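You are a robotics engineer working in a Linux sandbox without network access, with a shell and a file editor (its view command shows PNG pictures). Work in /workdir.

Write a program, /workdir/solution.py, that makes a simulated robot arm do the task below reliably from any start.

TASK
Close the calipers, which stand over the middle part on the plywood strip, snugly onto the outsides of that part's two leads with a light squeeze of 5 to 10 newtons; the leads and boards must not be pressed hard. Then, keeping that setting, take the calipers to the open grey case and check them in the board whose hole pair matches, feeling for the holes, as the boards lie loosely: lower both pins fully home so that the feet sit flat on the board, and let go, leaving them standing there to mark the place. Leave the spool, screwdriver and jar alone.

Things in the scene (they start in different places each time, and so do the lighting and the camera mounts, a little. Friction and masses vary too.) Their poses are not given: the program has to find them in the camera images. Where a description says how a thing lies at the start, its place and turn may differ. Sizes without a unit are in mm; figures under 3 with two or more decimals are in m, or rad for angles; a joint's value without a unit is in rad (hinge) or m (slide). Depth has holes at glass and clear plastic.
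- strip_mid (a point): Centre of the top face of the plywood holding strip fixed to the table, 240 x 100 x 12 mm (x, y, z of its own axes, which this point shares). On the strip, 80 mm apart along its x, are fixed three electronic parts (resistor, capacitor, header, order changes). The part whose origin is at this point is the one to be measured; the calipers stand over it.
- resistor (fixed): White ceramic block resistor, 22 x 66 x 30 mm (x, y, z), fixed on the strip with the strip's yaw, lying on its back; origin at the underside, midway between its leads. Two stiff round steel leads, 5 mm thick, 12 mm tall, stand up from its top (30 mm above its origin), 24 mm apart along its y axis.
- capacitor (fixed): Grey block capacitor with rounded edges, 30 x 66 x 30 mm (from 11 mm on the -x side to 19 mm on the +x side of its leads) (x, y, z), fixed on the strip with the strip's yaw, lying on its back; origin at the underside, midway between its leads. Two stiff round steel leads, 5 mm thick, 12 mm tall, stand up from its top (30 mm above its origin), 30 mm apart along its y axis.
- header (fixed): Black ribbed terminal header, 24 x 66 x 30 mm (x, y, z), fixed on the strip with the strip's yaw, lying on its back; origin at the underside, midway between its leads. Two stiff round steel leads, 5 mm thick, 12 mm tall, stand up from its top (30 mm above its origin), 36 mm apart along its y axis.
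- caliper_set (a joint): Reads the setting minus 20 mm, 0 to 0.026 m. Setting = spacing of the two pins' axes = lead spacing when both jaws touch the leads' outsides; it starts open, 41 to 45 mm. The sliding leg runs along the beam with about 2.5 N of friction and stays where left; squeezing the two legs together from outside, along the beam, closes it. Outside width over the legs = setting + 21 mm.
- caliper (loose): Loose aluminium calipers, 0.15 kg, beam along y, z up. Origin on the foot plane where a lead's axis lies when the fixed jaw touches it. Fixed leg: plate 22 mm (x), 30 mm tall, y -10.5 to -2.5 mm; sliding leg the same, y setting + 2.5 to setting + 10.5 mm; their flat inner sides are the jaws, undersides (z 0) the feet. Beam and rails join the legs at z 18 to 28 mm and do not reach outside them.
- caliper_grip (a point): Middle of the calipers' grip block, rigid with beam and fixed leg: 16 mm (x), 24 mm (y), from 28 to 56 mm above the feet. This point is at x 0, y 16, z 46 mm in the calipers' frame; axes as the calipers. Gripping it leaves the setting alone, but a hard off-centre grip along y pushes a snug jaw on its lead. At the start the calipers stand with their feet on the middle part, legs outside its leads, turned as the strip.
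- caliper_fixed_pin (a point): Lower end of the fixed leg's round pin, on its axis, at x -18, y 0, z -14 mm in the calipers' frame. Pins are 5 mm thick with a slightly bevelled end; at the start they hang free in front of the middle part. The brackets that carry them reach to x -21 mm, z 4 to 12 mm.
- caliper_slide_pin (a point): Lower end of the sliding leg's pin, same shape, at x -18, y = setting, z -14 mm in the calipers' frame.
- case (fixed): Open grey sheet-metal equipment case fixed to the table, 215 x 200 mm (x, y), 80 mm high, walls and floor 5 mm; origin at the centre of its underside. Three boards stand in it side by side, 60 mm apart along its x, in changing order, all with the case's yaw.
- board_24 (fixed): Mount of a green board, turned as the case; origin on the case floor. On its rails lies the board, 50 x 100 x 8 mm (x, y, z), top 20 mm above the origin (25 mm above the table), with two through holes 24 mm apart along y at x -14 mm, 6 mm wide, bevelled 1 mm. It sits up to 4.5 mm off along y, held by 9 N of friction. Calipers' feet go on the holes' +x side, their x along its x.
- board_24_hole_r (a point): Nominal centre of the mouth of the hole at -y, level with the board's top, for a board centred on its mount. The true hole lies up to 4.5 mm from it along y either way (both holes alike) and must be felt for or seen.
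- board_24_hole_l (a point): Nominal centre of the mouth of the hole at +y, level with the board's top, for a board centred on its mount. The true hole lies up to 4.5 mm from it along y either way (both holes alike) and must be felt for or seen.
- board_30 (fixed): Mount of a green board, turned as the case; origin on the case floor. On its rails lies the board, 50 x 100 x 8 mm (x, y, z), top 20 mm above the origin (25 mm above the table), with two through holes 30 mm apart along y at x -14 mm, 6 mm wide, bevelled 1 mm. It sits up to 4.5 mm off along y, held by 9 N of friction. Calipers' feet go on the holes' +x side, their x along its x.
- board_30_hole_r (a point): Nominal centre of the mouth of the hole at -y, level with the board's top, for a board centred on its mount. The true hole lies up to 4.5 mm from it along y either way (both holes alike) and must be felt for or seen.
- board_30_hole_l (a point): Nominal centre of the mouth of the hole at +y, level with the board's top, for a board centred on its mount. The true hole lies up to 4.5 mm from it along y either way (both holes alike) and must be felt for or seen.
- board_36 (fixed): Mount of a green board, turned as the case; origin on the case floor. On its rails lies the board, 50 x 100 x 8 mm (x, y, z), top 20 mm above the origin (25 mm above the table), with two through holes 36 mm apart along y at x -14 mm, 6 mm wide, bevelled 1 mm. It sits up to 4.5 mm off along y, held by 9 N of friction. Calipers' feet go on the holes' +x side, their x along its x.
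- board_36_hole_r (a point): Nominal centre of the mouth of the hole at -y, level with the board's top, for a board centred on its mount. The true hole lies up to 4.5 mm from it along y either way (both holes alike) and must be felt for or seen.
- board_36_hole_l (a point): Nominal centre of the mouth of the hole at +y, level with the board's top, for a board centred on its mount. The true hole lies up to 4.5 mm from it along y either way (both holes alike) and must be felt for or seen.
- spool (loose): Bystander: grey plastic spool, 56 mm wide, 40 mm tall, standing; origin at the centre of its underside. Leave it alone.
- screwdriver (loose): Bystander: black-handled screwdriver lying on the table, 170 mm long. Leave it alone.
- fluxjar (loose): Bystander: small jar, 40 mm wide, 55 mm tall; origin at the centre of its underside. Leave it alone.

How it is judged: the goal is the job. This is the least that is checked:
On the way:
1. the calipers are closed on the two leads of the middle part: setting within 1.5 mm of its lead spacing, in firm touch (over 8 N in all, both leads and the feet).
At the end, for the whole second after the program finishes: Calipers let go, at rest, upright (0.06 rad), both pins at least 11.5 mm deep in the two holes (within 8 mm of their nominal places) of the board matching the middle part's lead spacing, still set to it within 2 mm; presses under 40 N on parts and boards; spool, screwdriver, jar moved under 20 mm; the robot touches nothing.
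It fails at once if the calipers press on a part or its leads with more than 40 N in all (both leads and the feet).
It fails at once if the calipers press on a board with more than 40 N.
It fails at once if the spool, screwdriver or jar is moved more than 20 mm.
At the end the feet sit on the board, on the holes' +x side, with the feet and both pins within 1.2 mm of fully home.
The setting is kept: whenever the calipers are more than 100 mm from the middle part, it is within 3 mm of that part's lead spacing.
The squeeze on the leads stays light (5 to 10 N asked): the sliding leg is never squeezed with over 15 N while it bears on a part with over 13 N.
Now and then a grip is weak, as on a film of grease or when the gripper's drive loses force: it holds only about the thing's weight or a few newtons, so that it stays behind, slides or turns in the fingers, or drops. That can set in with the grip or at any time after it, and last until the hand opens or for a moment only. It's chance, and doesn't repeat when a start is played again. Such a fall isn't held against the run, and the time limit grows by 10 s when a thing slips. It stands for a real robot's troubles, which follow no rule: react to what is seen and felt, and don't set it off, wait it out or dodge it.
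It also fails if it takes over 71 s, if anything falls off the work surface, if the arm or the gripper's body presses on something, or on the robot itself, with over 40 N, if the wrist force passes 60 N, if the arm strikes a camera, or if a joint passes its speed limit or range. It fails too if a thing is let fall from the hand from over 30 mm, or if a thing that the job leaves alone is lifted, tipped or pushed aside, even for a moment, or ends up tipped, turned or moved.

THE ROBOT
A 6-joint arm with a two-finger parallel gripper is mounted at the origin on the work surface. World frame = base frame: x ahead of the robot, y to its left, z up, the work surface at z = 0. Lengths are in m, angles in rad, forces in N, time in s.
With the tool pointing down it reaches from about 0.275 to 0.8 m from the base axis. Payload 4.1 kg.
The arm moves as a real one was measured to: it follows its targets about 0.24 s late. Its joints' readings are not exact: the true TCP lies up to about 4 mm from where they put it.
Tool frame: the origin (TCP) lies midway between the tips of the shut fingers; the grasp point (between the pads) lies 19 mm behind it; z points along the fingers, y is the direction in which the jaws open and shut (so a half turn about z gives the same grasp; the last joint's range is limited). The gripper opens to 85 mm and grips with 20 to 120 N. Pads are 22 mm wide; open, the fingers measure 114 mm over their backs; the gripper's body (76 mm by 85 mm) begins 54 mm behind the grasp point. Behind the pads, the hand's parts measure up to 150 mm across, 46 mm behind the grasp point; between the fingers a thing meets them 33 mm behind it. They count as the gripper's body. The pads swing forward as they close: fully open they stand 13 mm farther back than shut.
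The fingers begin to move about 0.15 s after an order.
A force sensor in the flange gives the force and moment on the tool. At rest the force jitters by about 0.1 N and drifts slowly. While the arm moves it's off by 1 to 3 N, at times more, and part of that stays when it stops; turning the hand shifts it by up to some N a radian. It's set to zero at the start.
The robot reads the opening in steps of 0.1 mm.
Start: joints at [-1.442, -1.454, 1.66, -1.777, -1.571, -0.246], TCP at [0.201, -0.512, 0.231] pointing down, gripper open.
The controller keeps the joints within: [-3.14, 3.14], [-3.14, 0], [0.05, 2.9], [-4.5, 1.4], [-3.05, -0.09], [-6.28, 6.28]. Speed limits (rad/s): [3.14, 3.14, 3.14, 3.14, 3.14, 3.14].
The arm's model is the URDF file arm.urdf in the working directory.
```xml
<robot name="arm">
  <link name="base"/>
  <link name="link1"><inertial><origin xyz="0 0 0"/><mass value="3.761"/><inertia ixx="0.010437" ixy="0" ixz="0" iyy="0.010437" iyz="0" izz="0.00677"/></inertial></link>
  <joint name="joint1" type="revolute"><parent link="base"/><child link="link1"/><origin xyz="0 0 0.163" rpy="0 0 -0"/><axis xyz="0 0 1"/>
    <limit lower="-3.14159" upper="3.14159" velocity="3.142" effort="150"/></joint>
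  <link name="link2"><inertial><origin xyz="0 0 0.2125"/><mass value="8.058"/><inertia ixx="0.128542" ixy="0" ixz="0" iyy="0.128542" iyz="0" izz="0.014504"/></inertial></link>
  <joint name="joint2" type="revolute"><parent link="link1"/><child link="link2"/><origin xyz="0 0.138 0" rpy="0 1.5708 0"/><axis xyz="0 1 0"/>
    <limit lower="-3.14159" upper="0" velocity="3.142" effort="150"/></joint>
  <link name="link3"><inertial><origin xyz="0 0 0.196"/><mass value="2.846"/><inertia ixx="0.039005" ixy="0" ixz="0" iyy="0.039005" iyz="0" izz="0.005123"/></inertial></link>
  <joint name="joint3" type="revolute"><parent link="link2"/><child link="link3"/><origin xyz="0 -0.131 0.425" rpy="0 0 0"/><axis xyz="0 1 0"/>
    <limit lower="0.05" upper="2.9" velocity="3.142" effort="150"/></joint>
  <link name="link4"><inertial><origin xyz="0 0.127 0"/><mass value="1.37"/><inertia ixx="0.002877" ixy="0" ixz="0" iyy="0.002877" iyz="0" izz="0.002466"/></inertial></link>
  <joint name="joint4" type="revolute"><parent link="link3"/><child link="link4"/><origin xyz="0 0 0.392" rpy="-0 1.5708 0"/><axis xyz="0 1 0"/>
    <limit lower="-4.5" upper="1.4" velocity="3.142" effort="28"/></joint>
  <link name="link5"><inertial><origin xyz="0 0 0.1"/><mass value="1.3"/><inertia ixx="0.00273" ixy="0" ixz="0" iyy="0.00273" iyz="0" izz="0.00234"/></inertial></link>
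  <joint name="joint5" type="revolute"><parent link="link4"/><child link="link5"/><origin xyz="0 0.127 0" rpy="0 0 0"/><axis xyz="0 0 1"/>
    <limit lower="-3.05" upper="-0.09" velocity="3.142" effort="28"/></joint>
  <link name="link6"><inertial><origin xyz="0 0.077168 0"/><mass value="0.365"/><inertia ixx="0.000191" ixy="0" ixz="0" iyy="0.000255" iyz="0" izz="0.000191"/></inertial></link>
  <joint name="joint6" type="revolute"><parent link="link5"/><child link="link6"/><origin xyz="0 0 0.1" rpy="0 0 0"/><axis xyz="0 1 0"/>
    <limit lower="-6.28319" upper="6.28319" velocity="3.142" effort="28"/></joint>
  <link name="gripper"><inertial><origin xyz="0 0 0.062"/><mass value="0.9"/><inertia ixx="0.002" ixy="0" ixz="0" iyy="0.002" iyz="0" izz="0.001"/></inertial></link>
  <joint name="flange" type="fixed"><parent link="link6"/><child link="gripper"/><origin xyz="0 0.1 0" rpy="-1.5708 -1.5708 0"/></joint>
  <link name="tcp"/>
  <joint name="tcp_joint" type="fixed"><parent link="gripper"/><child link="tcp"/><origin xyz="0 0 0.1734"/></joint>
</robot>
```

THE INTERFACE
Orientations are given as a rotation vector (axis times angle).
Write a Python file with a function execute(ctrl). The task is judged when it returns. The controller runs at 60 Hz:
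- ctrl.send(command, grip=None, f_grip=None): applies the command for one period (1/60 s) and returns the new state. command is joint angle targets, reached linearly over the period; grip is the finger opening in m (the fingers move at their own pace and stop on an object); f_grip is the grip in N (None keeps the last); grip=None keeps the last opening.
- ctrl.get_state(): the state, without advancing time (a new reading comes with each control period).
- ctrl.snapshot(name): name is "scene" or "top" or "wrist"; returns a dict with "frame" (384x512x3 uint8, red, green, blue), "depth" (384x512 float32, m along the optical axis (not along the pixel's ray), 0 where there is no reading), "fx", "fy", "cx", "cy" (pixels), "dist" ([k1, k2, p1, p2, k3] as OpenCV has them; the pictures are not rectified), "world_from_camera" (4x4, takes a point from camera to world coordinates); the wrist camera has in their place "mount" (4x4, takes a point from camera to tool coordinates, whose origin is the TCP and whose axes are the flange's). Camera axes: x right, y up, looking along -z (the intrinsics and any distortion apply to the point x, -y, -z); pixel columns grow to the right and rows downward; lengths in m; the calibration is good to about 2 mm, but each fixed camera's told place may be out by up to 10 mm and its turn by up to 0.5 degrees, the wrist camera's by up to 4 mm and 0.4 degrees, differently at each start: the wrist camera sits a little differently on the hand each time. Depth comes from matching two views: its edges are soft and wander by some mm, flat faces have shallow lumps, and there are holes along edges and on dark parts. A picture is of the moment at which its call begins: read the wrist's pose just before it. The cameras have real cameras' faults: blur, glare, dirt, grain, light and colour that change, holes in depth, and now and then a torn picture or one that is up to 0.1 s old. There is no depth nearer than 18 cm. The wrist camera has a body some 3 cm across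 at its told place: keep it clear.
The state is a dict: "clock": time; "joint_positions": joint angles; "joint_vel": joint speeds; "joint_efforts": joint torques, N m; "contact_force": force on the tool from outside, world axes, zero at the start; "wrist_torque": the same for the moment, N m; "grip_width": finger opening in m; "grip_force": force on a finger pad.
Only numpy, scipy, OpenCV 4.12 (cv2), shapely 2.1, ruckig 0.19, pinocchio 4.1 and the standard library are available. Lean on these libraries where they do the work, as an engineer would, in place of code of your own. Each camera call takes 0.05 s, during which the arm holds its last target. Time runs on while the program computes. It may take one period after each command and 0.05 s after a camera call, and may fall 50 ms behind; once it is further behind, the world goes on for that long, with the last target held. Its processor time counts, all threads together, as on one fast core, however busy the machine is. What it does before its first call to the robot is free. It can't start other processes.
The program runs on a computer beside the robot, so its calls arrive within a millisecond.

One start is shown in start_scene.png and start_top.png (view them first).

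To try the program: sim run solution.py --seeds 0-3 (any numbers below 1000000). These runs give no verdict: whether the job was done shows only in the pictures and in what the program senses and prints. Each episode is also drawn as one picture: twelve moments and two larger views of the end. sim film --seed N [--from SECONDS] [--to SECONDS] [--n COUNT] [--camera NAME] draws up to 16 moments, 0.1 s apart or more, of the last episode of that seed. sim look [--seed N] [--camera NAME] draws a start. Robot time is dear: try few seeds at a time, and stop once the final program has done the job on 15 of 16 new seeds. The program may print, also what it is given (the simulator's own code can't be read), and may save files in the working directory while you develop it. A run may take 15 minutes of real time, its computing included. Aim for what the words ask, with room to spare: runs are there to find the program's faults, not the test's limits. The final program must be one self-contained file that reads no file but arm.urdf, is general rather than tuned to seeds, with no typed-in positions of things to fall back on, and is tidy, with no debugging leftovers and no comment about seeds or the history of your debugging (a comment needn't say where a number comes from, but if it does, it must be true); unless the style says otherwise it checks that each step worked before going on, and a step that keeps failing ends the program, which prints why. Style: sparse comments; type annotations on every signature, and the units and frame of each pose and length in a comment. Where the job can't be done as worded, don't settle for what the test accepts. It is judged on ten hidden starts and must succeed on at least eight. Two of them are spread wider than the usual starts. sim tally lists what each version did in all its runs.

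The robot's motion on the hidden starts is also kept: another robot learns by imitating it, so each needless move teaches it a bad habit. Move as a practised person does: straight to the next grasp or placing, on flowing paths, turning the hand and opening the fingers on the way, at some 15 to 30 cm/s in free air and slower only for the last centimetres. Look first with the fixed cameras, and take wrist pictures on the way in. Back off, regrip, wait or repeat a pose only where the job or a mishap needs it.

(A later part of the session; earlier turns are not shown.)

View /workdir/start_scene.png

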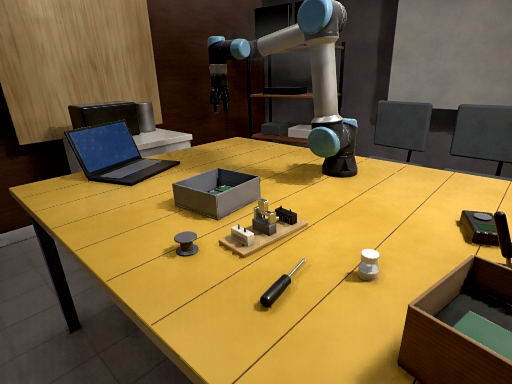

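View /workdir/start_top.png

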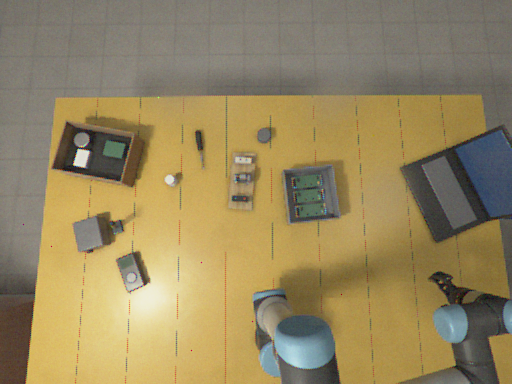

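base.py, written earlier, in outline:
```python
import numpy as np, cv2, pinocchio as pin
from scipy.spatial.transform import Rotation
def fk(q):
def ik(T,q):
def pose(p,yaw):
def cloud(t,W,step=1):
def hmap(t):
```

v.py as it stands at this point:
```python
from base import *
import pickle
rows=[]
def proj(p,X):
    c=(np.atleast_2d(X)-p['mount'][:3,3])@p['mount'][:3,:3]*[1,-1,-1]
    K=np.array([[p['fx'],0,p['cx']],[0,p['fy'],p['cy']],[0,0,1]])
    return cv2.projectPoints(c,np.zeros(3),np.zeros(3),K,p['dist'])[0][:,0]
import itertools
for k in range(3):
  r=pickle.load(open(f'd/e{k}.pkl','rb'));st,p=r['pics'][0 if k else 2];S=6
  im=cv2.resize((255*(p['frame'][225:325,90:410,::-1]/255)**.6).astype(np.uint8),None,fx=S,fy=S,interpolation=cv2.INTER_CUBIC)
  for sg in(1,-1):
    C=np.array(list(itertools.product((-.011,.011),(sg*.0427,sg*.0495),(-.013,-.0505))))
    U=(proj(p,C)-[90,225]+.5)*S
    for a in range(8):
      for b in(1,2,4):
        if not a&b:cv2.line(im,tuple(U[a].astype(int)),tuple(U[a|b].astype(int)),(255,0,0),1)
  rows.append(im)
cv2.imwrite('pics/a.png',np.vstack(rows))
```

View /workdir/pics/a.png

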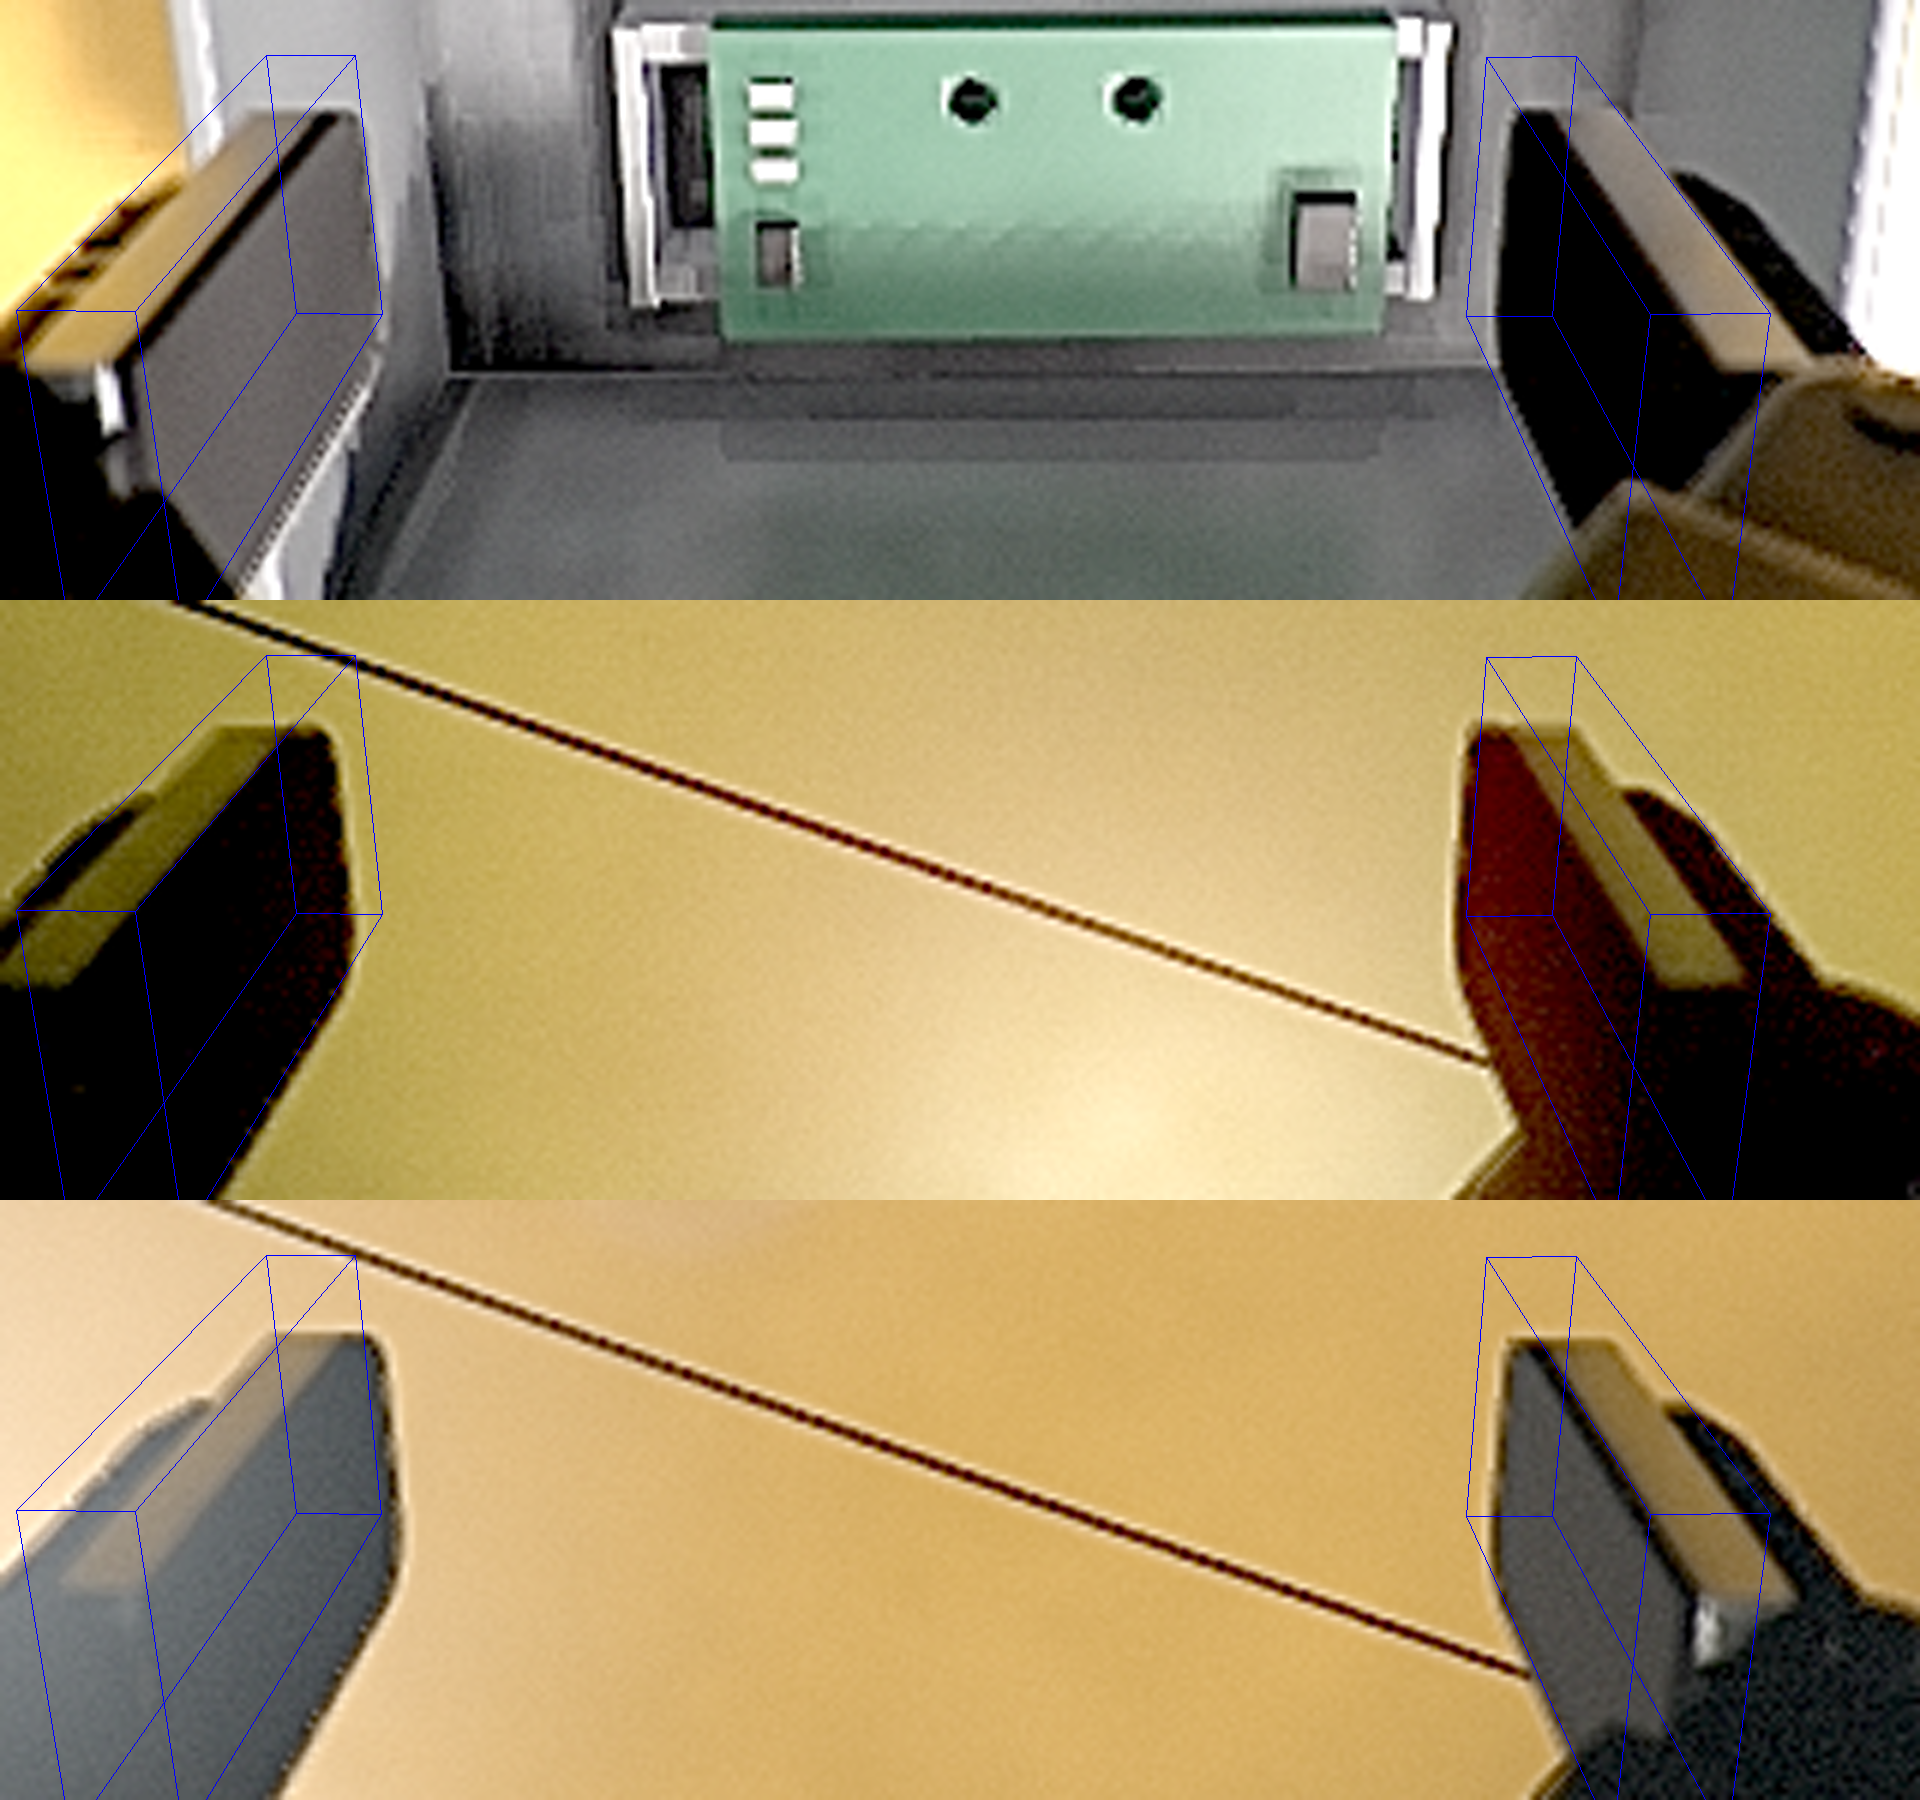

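```bash
cd /workdir; cat > vis.py <<'E'
from base import *
import itertools
from scipy.ndimage import gaussian_filter1d, maximum_filter1d
def inv(T):return np.linalg.inv(T)
def apply(T,X):return X@T[:3,:3].T+T[:3,3]
def nudge(d):
    T=np.eye(4);T[:3,3]=d[:3];T[:3,:3]=pin.exp3(np.array(d[3:6],float));return T
def project(p,c):
    x=c[:,0]/-c[:,2];y=c[:,1]/c[:,2];k1,k2,p1,p2,k3=p['dist'];r=x*x+y*y;g=1+r*(k1+r*(k2+r*k3))
    return np.c_[p['fx']*(x*g+2*p1*x*y+p2*(r+2*x*x))+p['cx'],p['fy']*(y*g+p1*(r+2*y*y)+2*p2*x*y)+p['cy']]
def box_edges(boxes,step=.002):
    X,D,B=[],[],[]
    for n,(lo,hi) in enumerate(boxes):
        for a in range(3):
            b,c=(a+1)%3,(a+2)%3;k=max(2,int((hi[a]-lo[a])/step))
            for u,v in itertools.product((lo[b],hi[b]),(lo[c],hi[c])):
                P=np.empty((k,3));P[:,a]=np.linspace(lo[a]+.001,hi[a]-.001,k);P[:,b]=u;P[:,c]=v
                X.append(P);D.append(np.tile(np.eye(3)[a],(k,1)));B.append(np.full(k,n))
    return np.vstack(X),np.vstack(D),np.concatenate(B)
def hidden(X,eye,boxes):
    d=(eye-X)[:,None];d=np.where(abs(d)<1e-9,1e-9,d)
    a=(boxes[:,0]+1e-4-X[:,None])/d;b=(boxes[:,1]-1e-4-X[:,None])/d
    return (np.maximum(np.minimum(a,b).max(2),0)<np.maximum(a,b).min(2)).any(1)
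def fit_edges(p,model,spread,rounds=3):
    """model(theta)->(points, directions) in camera frame"""
    img=np.sqrt(p['frame'].astype(np.float32)+4);img=cv2.GaussianBlur(img,(0,0),.6)
    rng=np.random.default_rng(0);spread=np.array(spread,float);th=np.zeros(len(spread));R=24;sub=3
    off=np.arange(-R*sub-1,R*sub+2)/sub
    for it in range(rounds):
        X,D=model(th);U=project(p,X);t=project(p,X+1e-4*D)-U;t/=np.linalg.norm(t,axis=1)[:,None];n=t[:,::-1]*[1,-1]
        J=np.stack([((project(p,model(th+e*1e-2*spread)[0])-U)*n).sum(1)*1e2 for e in np.eye(len(th))]).astype(np.float32)
        S=(U[:,None]+off[:,None]*n[:,None]).astype(np.float32);t=t.astype(np.float32)[:,None]
        line=[cv2.remap(img,S+k*t,None,cv2.INTER_LINEAR,borderMode=cv2.BORDER_REPLICATE) for k in(-1,0,1)]
        m=line[0]+line[1]+line[2];g=np.linalg.norm(m[:,2:]-m[:,:-2],axis=2)*sub/6
        g=g/(g+.5)
        g-=gaussian_filter1d(g,3*sub,axis=1)
        rows=np.arange(len(X))*g.shape[1]
        best=np.zeros(len(th));scale=(1,.3,.1)[min(it,2)];cov=np.eye(len(th))*(scale/2)**2
        for k,blur in enumerate(((1.5,1.2,.8,.6,.4),(.6,.4,.3,.3),(.3,.3,.3))[min(it,2)]):
            prof=gaussian_filter1d(g,blur*sub,axis=1).ravel()
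            Z=rng.multivariate_normal(best,cov,1500 if it+k==0 else 300).astype(np.float32);Z[0]=best
            sc=prof[np.clip(Z@J*sub+R*sub+.5,0,2*R*sub).astype(np.intp)+rows].mean(1)-.002*((Z+th/spread)**2).sum(1)
            top=Z[np.argsort(-sc)[:20]];best=top[0];cov=np.cov(top.T)+np.eye(len(th))*1e-5
        th=th+top[:8].mean(0)*spread
    return th,float(sc.max())
def caliper_boxes(s):
    s*=1e3
    return np.array([[(-11,-10.5,0),(11,-2.5,30)],[(-21,-8.5,4),(-11,2.5,12)],[(-8,4,28),(8,28,56)],
      [(-11,s+2.5,0),(11,s+10.5,30)],[(-21,s-2.5,4),(-11,s+8.5,12)],[(-8,-2.5,18),(8,s+2.5,28)]])*1e-3
def draw(p,X,roi,S=6):
    x0,y0,x1,y1=roi
    im=cv2.resize((255*(p['frame'][y0:y1,x0:x1,::-1]/255)**.7).astype(np.uint8),None,fx=S,fy=S,interpolation=cv2.INTER_CUBIC)
    for u in (project(p,X)-[x0,y0]+.5)*S:cv2.circle(im,tuple(u.astype(int)),1,(0,0,255),-1)
    return im
def fingers(p,w):
    P=[];D=[]
    for sg in(1,-1):
        for a,b,k in(((-.011,0,-.016),(-.011,0,-.030),8),((.008,0,-.013),(-.008,0,-.013),10),((.011,.001,-.013),(.011,.0065,-.013),6),((.011,.0075,-.015),(.011,.0075,-.022),4)):
            L=(np.linspace(a,b,k)+[0,w/2,0])*[1,sg,1];P.append(L);d=L[-1]-L[0];D.append(np.tile(d/np.linalg.norm(d),(k,1)))
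    P=np.vstack(P);D=np.vstack(D);C=inv(p['mount'])
    model=lambda th:(apply(C,P-th),D@C[:3,:3].T)
    th,sc=fit_edges(p,model,[.006,.006,.005]);return th,sc,model(th)[0]
E
cat > v.py <<'E'
from vis import *
import pickle,time
rows=[];rows2=[]
for k in range(3):
  r=pickle.load(open(f'd/e{k}.pkl','rb'))
  for j,(st,p) in enumerate(r['pics']):
    t=time.process_time();th,sc,X=fingers(p,st['grip_width']);print(k,j,(th*1e3).round(2),round(sc,3),round(time.process_time()-t,3))
    if j==0:rows.append(draw(p,X,(90,235,410,315)))
  row=[]
  for j in(4,5):
    st,p=r['pics'][j];W=fk(st['joint_positions'])@p['mount']
    st4,p4=r['pics'][4];P,ok=cloud(p4,fk(st4['joint_positions'])@p4['mount']);B=P[ok&(P[...,2]>.097)&(P[...,2]<.11)].mean(0)
    T0=pose([B[0],B[1],.047],r['s'][3])@pose([0,-.016,0],0);bx=caliper_boxes(.043);X,D,I=box_edges(bx[:5])
    v=~hidden(X,apply(inv(T0),W[:3,3]),bx);X,D,I=X[v],D[v],I[v]
    def model(th):
      C=inv(W)@T0@nudge([*th[:3],0,0,th[3]]);return apply(C,X+np.outer(I>=3,[0,th[4],0])),D@C[:3,:3].T
    t=time.process_time();th,sc=fit_edges(p,model,[.004,.004,.002,.06,.003]);print('cal',(th*1e3).round(2),sc,time.process_time()-t,len(X))
    X2=model(th)[0];c=project(p,X2).mean(0).astype(int);row.append(draw(p,X2,(c[0]-65,c[1]-42,c[0]+65,c[1]+42),7))
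  rows2.append(np.hstack(row))
cv2.imwrite('pics/a.png',np.vstack(rows));cv2.imwrite('pics/b.png',np.vstack(rows2))
E
OMP_NUM_THREADS=1 python3 v.py
```

View /workdir/pics/a.png

View /workdir/pics/b.png

```text
0 0 [ 2.27 -1.36  4.04] 0.289 0.027
0 1 [ 2.14 -1.17  4.52] 0.268 0.02
0 2 [ 2.35 -1.43  4.13] 0.308 0.018
0 3 [ 2.06 -1.31  4.77] 0.311 0.016
0 4 [ 2.18 -1.4   4.53] 0.304 0.017
0 5 [ 2.04 -1.44  4.77] 0.294 0.018
cal [  0.89   0.06  -1.23 -14.92   1.91] 0.19918606097102995 0.05392237199999994 292
cal [ 0.57 -0.04  0.42 -9.54  1.83] 0.18703957034664 0.04568566400000007 288
1 0 [4.2  1.5  2.79] 0.308 0.016
1 1 [4.21 1.67 2.84] 0.243 0.014
1 2 [3.5  1.61 2.1 ] 0.218 0.014
1 3 [4.24 1.51 3.04] 0.282 0.014
1 4 [4.26 1.48 2.83] 0.281 0.017
1 5 [4.22 1.48 3.07] 0.28 0.015
cal [  1.14  -2.04  -2.1  -10.32   0.57] 0.17792662573053125 0.0511933309999999 309
cal [  0.42  -2.03  -1.38 -15.49   0.37] 0.18038129005488698 0.053328204000000046 307
2 0 [ 5.68 -1.66  1.44] 0.272 0.019
2 1 [ 5.55 -1.42  1.8 ] 0.229 0.019
2 2 [ 5.56 -1.71  2.01] 0.263 0.017
2 3 [ 5.53 -1.7   1.93] 0.265 0.015
2 4 [ 5.48 -1.75  2.1 ] 0.27 0.018
2 5 [ 5.38 -1.73  2.28] 0.273 0.016
cal [-1.000e-02 -8.100e-01 -1.940e+00 -6.509e+01  3.500e-01] 0.1664953509488849 0.05375020899999994 313
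cal [-6.000e-02 -9.600e-01 -2.340e+00 -6.266e+01  3.100e-01] 0.1705392815268755 0.054470604999999894 310
```

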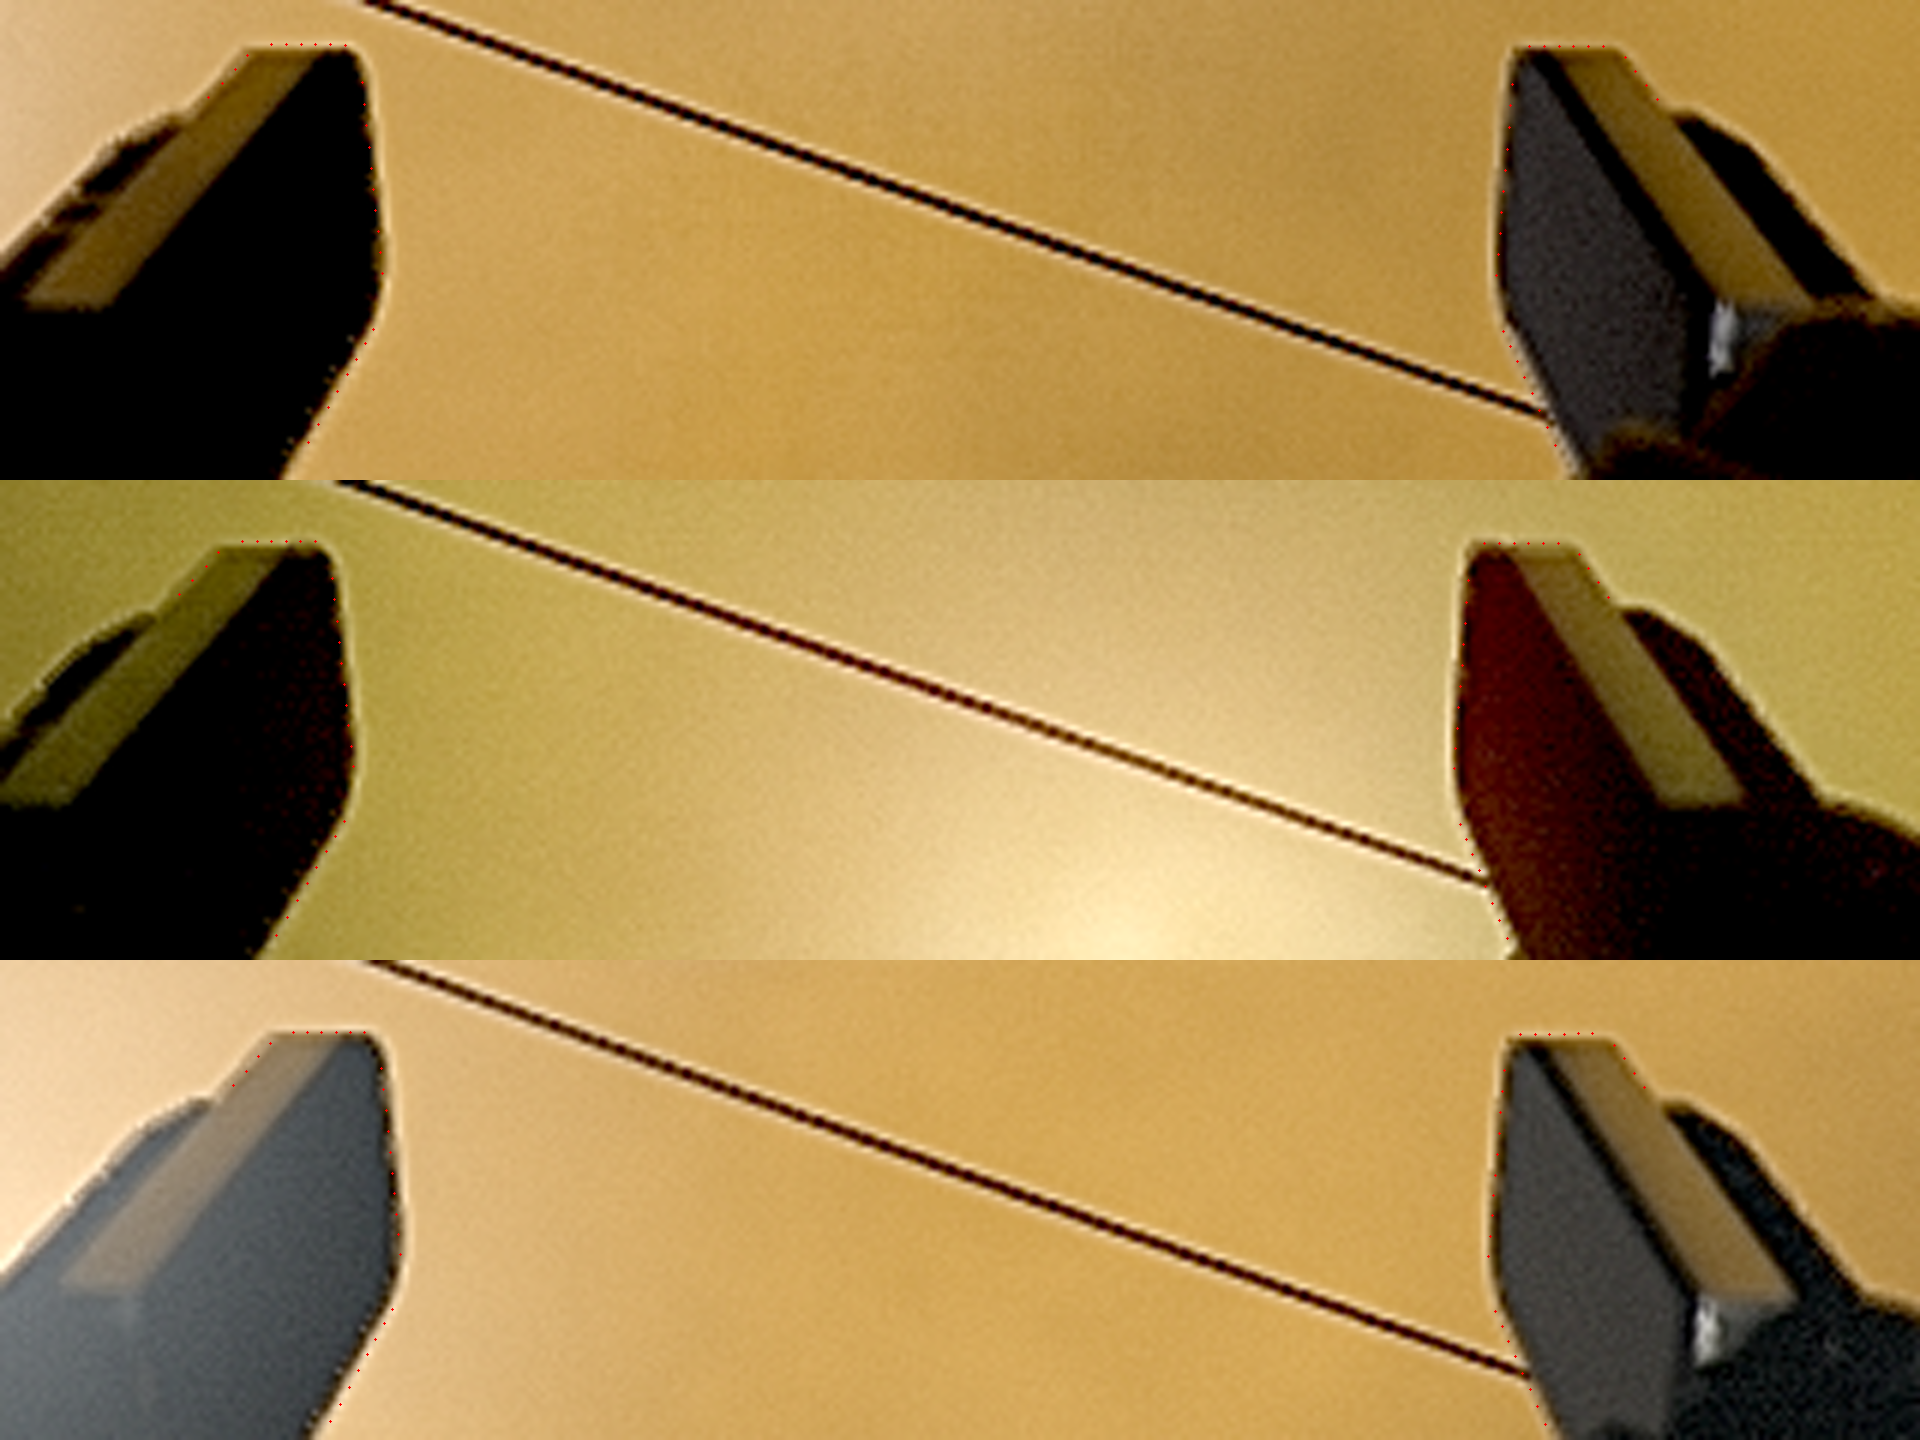

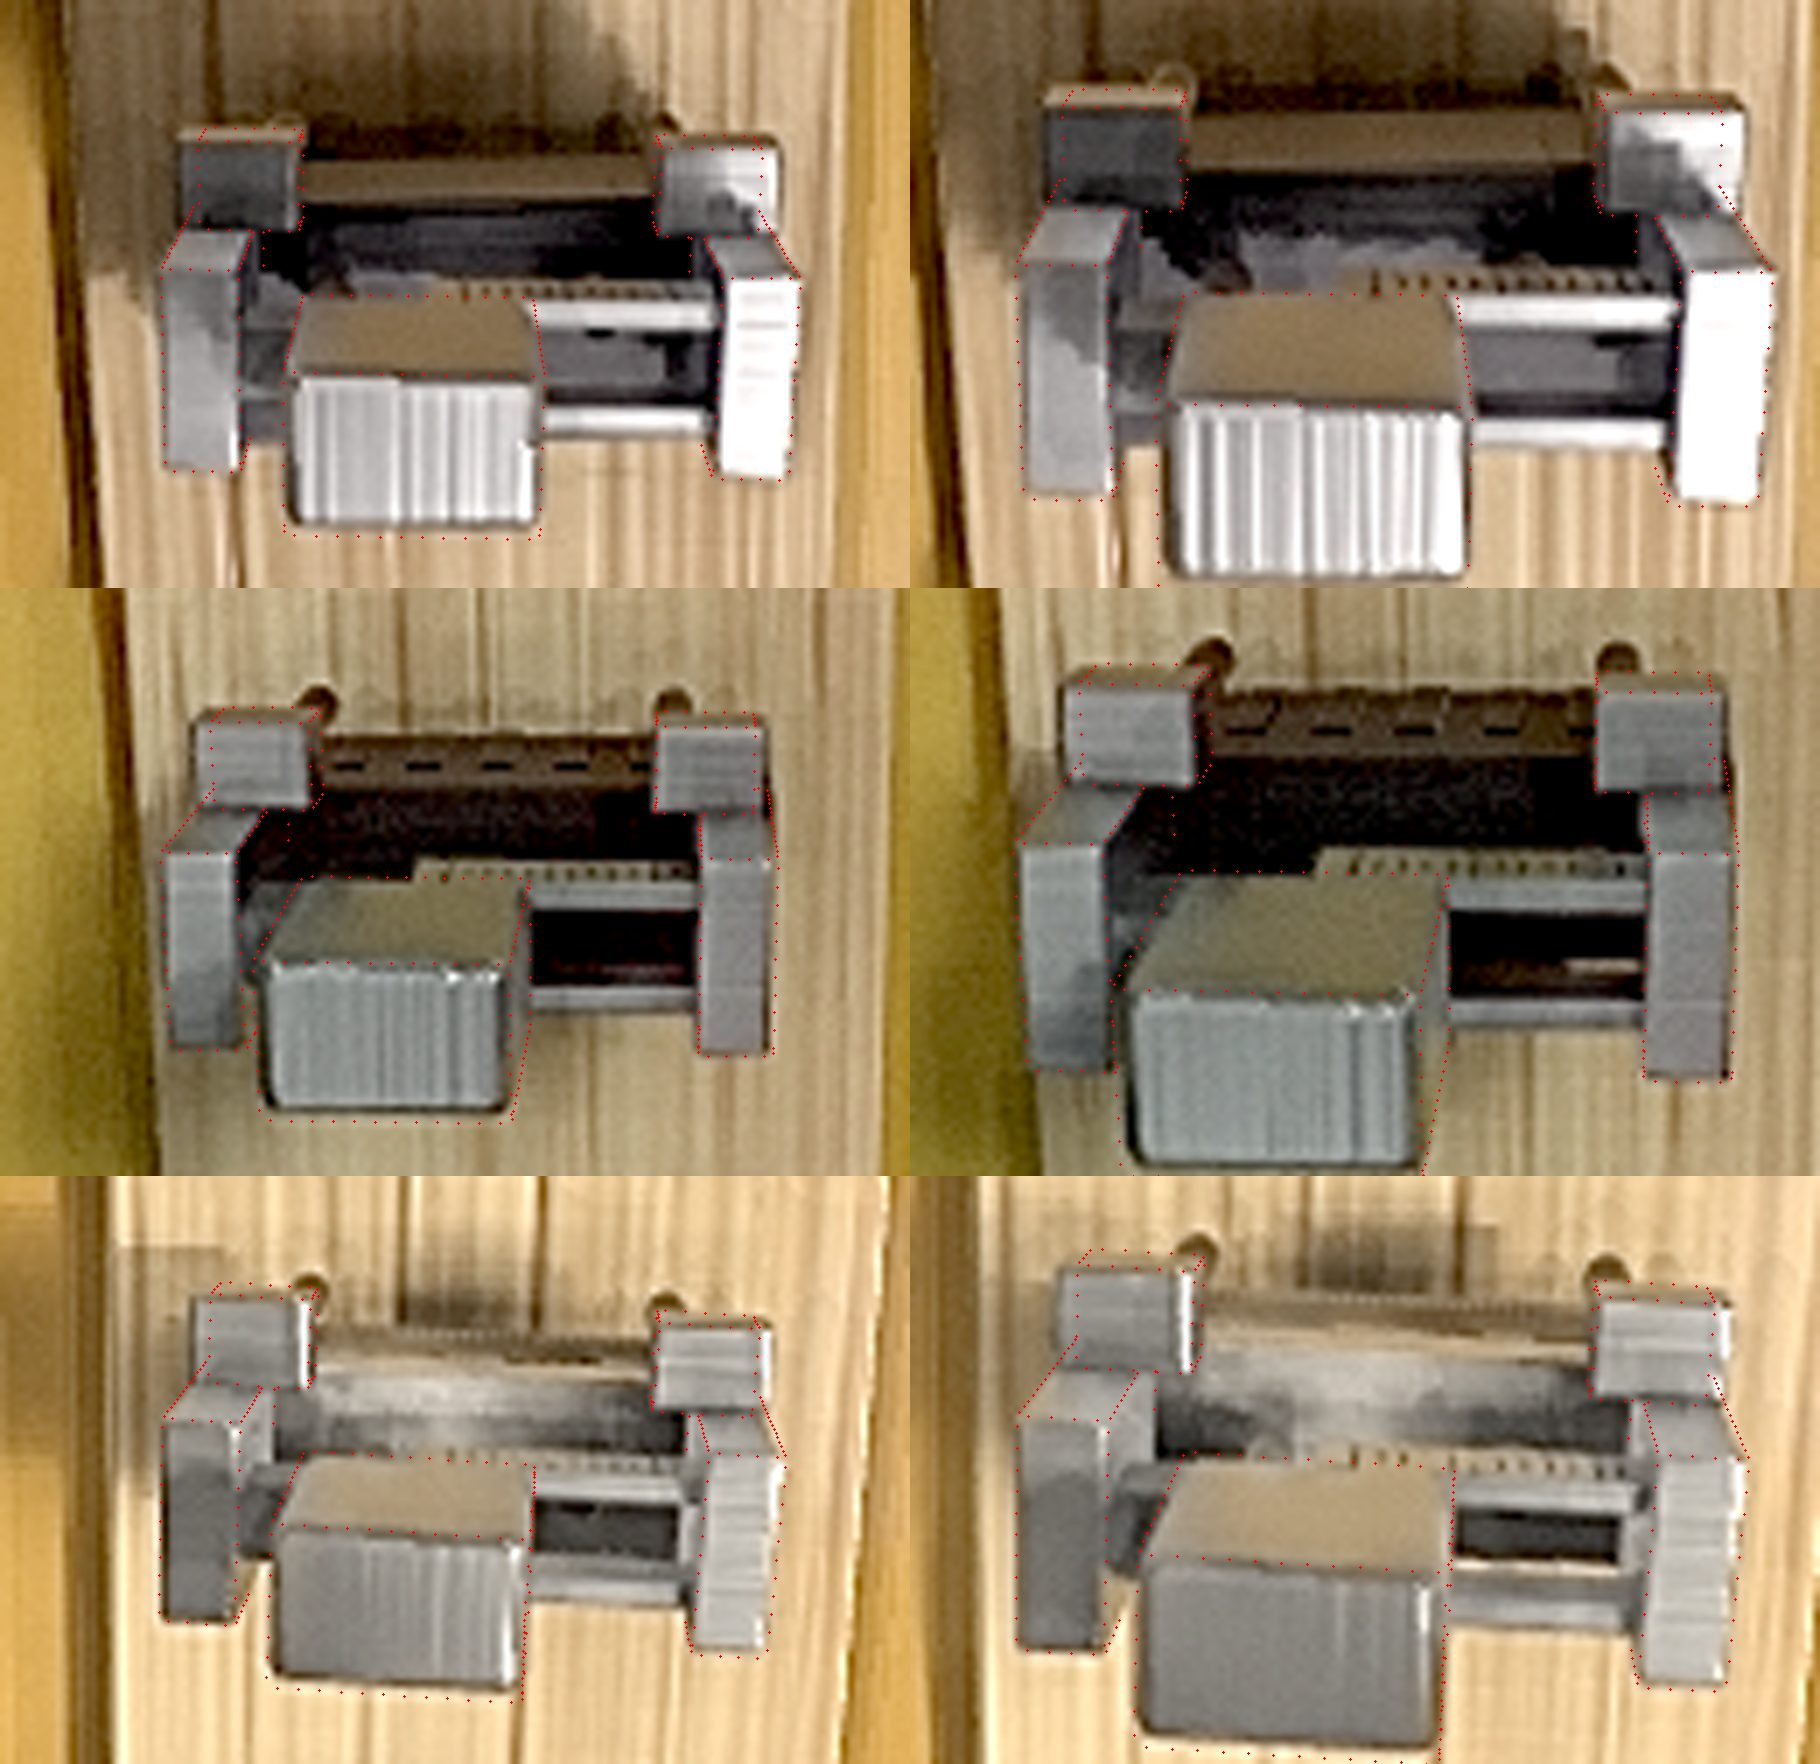

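```bash
cd /workdir; sed -i 's/(-21,-8.5,4)/(-21,-10.5,4)/; s/(-11,s+8.5,12)/(-11,s+10.5,12)/; s/(8,28,56)/(8,28,55)/' vis.py
cat >> vis.py <<'E'
def ortho(p,W,T,half,res):
    x,y=np.meshgrid(np.arange(-half[0],half[0],res),np.arange(-half[1],half[1],res))
    U=project(p,apply(inv(W)@T,np.c_[x.ravel(),y.ravel(),np.zeros(x.size)]).astype(np.float32)).reshape(*x.shape,2).astype(np.float32)
    return cv2.remap(p['frame'],U,None,cv2.INTER_LINEAR).astype(np.float32)
def holes(p,W,T,half=(.115,.06)):
    res=.0005;im=ortho(p,W,T,half,res)
    g=cv2.GaussianBlur(im,(0,0),1.5);green=(g[...,1]-np.maximum(g[...,0],g[...,2]))/(g[...,1]+10)
    r=np.hypot(*np.mgrid[-14:15,-14:15])*res
    ring=((r>.0048)&(r<.007)).astype(np.float32);disc=np.clip((.0036-r)/.001,0,1).astype(np.float32)
    f=lambda a,k:cv2.filter2D(a,-1,k/k.sum())
    G=np.ascontiguousarray(im[...,1]);dark=1-(f(G,disc)+3)/(f(G,ring)+3);on=f((green>.05).astype(np.float32),ring)
    v,u=np.nonzero((dark==cv2.dilate(dark,np.ones((11,11))))&(dark>.2)&(on>.75))
    H=[]
    for a,b in zip(v,u):
        w=np.clip(dark[a-4:a+5,b-4:b+5]-.6*dark[a,b],0,None)
        if w.shape==(9,9):H.append((np.array([b,a])+[w.sum(0)@np.arange(-4,5),w.sum(1)@np.arange(-4,5)]/w.sum())*res-half)
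    out=[]
    for a,b in itertools.combinations(sorted(H,key=lambda h:h[1]),2):
        d=b-a
        if abs(d[0])<.25*d[1] and .021<np.hypot(*d)<.039: out.append((np.hypot(*d),T@pose([*(a+b)/2,0],np.arctan2(-d[0],d[1]))))
    return out,im
E
cat > v.py <<'E'
from vis import *
import pickle,time
rows=[]
for k in range(3):
  r=pickle.load(open(f'd/e{k}.pkl','rb'));th=fingers(r['pics'][0][1],.0853)[0];row=[]
  for j in (1,2):
    st,p=r['pics'][j];W=fk(st['joint_positions'])@pose(th,0)@p['mount'];c=r['c']
    t=time.process_time();o,im=holes(p,W,pose([c[1],c[2],.025],c[3]));print(time.process_time()-t)
    for s,T in sorted(o,key=lambda a:a[0]):print(k,j,round(s*1e3,2),(T[:2,3]*1e3).round(2),np.degrees(np.arctan2(T[1,0],T[0,0])).round(2))
E
OMP_NUM_THREADS=1 python3 v.py
(cat base.py; tail -n +2 vis.py) > ex2.py; cat >> ex2.py <<'E'
import pickle,os
from ruckig import Ruckig,InputParameter,OutputParameter,Result,Synchronization
def execute(ctrl):
    rec={'pics':[],'log':[]}
    try: run(ctrl,rec)
    finally:
        k=len([f for f in os.listdir('d') if f.startswith('f')]);pickle.dump(rec,open(f'd/f{k}.pkl','wb'))
def yawof(T):return np.arctan2(T[1,0],T[0,0])
def run(ctrl,rec):
    top=ctrl.snapshot('top');rec['top']=top;H,M=hmap(top)
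    c=find(H,M,CASE,(.12,.115));s=find(H,M,STRIP,(.135,.065));rec['c']=c;rec['s']=s
    st=ctrl.get_state();q=[st['joint_positions']];T=fk(q[0])
    otg=Ruckig(4,DT);i=InputParameter(4);o=OutputParameter(4)
    i.current_position=[*T[:3,3],np.arctan2(-T[1,0],-T[0,0])]
    i.max_acceleration=[.8,.8,.8,4];i.max_jerk=[5,5,5,25];i.synchronization=Synchronization.Phase
    G=[.085,20];tag=['']
    def step():
        r=otg.update(i,o);o.pass_to_input(i);x=np.array(o.new_position)+.1*np.array(o.new_velocity)
        q[0]=ik(pose(x[:3],x[3])@DOWN,q[0]);st=ctrl.send(q[0],*G);rec['log'].append((list(x),st,G[0],tag[0]));return st,r!=Result.Working
    def aim(T,v=.28):i.target_position=[*T[:3,3],yawof(T)];i.max_velocity=[v,v,v,1.5]
    def go(T,v=.28,n=15):
        aim(T,v)
        while not step()[1]:pass
        for _ in range(n):step()
    th=np.zeros(3)
    def pic():
        st=ctrl.get_state();p=ctrl.snapshot('wrist');rec['pics'].append((st,p));return p,fk(st['joint_positions'])@pose(th,0)@p['mount']
    th=fingers(pic()[0],st['grip_width'])[0];print(th)
    go(pose([c[1],c[2],.18],c[3]));hs=holes(*pic(),pose([c[1],c[2],.025],c[3]))[0]
    go(pose([s[1],s[2],.15],s[3]));p,W=pic()
    P,ok=cloud(p,W);B=P[ok&(P[...,2]>.092)&(P[...,2]<.11)].mean(0)
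    T0=pose([B[0],B[1],.042],s[3])@pose([0,-.016,0],0);bx=caliper_boxes(.043);X,D,I=box_edges(bx[:5])
    v=~hidden(X,apply(inv(T0),W[:3,3]),bx);X,D,I=X[v],D[v],I[v]
    def model(th):
      C=inv(W)@T0@nudge([*th[:3],0,0,th[3]]);return apply(C,X+np.outer(I>=3,[0,th[4],0])),D@C[:3,:3].T
    t,sc=fit_edges(p,model,[.004,.004,.003,.06,.003]);print(t,sc);C=T0@nudge([*t[:3],0,0,t[3]]);sett=.043+t[4]
    S=C@pose([0,sett/2,.011],0);go(S,.15,30);pic();tag[0]='sq'
    F0=np.mean([step()[0]['contact_force'] for _ in range(10)],0);G[0]=sett+.024
    for _ in range(30):step()
    y=0;n=0
    for _ in range(900):
        st=step()[0];fy=(st['contact_force']-F0)@S[:3,1]
        if abs(fy)>.8:y+=DT*np.clip(fy*.0005,-.003,.003);aim(S@pose([0,y,0],0))
        if st['grip_force']<4 and n==0:G[0]-=DT*(.003 if abs(fy)<1.5 else 0)
        else:
            n+=1
            if n%20==0 and st['grip_force']<8:G[0]-=.0001
            if st['grip_force']>=8 and n%20==0:break
    for _ in range(20):st=step()[0]
    w=st['grip_width'];print('w',w,'y',y);pic();sp=min((.024,.03,.036),key=lambda a:abs(a+.021-w));tag[0]='open'
    G[0]=w+.006
    for _ in range(25):step()
    B=S@pose([0,y+.016-sp/2,.023],0);go(B,.1);tag[0]='grip';G[0]=.027
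    for _ in range(30):step()
    pic();G[:]=[0.0,30]
    for _ in range(40):step()
    pic();tag[0]='lift';go(pose([0,0,.07],0)@B,.15);pic();tag[0]='carry'
    Hh=min(hs,key=lambda h:abs(h[0]-sp))[1];off=pose([.018,.016-sp/2,.034+.014],0)
    go(pose([0,0,.07],0)@Hh@off);pic();go(pose([0,0,.032],0)@Hh@off);h2=holes(*pic(),Hh,(.03,.04))[0];print(Hh[:3,3],yawof(Hh),[(a,b[:3,3],yawof(b)) for a,b in h2])
    Hh=h2[0][1];go(pose([0,0,.004],0)@Hh@off,.1,30);pic();tag[0]='ins'
    F0=np.mean([step()[0]['contact_force'] for _ in range(10)],0);aim(pose([0,0,-.02],0)@Hh@off,.004)
    for _ in range(400):
        st=step()[0]
        if st['contact_force'][2]-F0[2]>5:break
    i.target_position=i.current_position
    for _ in range(30):step()
    pic();tag[0]='rel';G[0]=.045
    for _ in range(30):step()
    pic();go(pose([0,0,.08],0)@Hh@off);pic()
E
sim run ex2.py --seeds 1
```

```text
0.05780825099999998
0 1 23.99 [ 678.8  -169.62] 14.32
0 1 29.91 [ 562.37 -200.8 ] 14.29
0 1 36.25 [ 620.48 -185.81] 14.39
0.055669847999999966
0 2 24.11 [ 678.48 -169.35] 14.81
0 2 29.95 [ 561.87 -200.61] 14.63
0 2 36.28 [ 620.09 -185.66] 14.41
0.04937341299999998
1 1 24.05 [ 536.27 -129.7 ] 22.75
1 1 30.12 [646.98 -81.28] 23.1
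1 1 36.3 [ 591.93 -106.97] 22.55
0.05400903800000001
1 2 24.09 [ 535.88 -129.65] 22.47
1 2 30.16 [646.67 -81.35] 23.0
1 2 36.24 [ 591.59 -106.88] 22.94
0.04723955600000007
2 1 24.0 [ 554.96 -181.48] 25.36
2 1 30.01 [ 610.4  -158.13] 25.41
2 1 36.2 [ 664.32 -130.72] 24.98
0.04902156699999982
2 2 24.02 [ 554.72 -181.64] 25.68
2 2 29.83 [ 610.22 -158.31] 25.39
2 2 36.41 [ 664.19 -130.61] 25.01
seed 1: ran (30.62 s, 0.18 s of it while the program computed)
  peaks (forces smoothed over 0.04 s; joint_speed as a share of its limit): {'wrist_N': 12.04, 'joint_speed': 0.57}
  printed:
    [0.00423512 0.00151508 0.0030273 ]
    [ 0.001555   -0.00084712 -0.00041084 -0.01273187  0.00021965] 0.20357223053035126
    w 0.05656 y 0.0005775823612146594
    [ 0.59165244 -0.10702885  0.025     ] 0.3993437723619334 [(np.float64(0.03614732750249727), array([ 0.5910853 , -0.10683347,  0.025     ]), np.float64(0.3985764386725448))]
seed 1 drawn, picture: /workdir/pics/film_5_1.png
1 run
```

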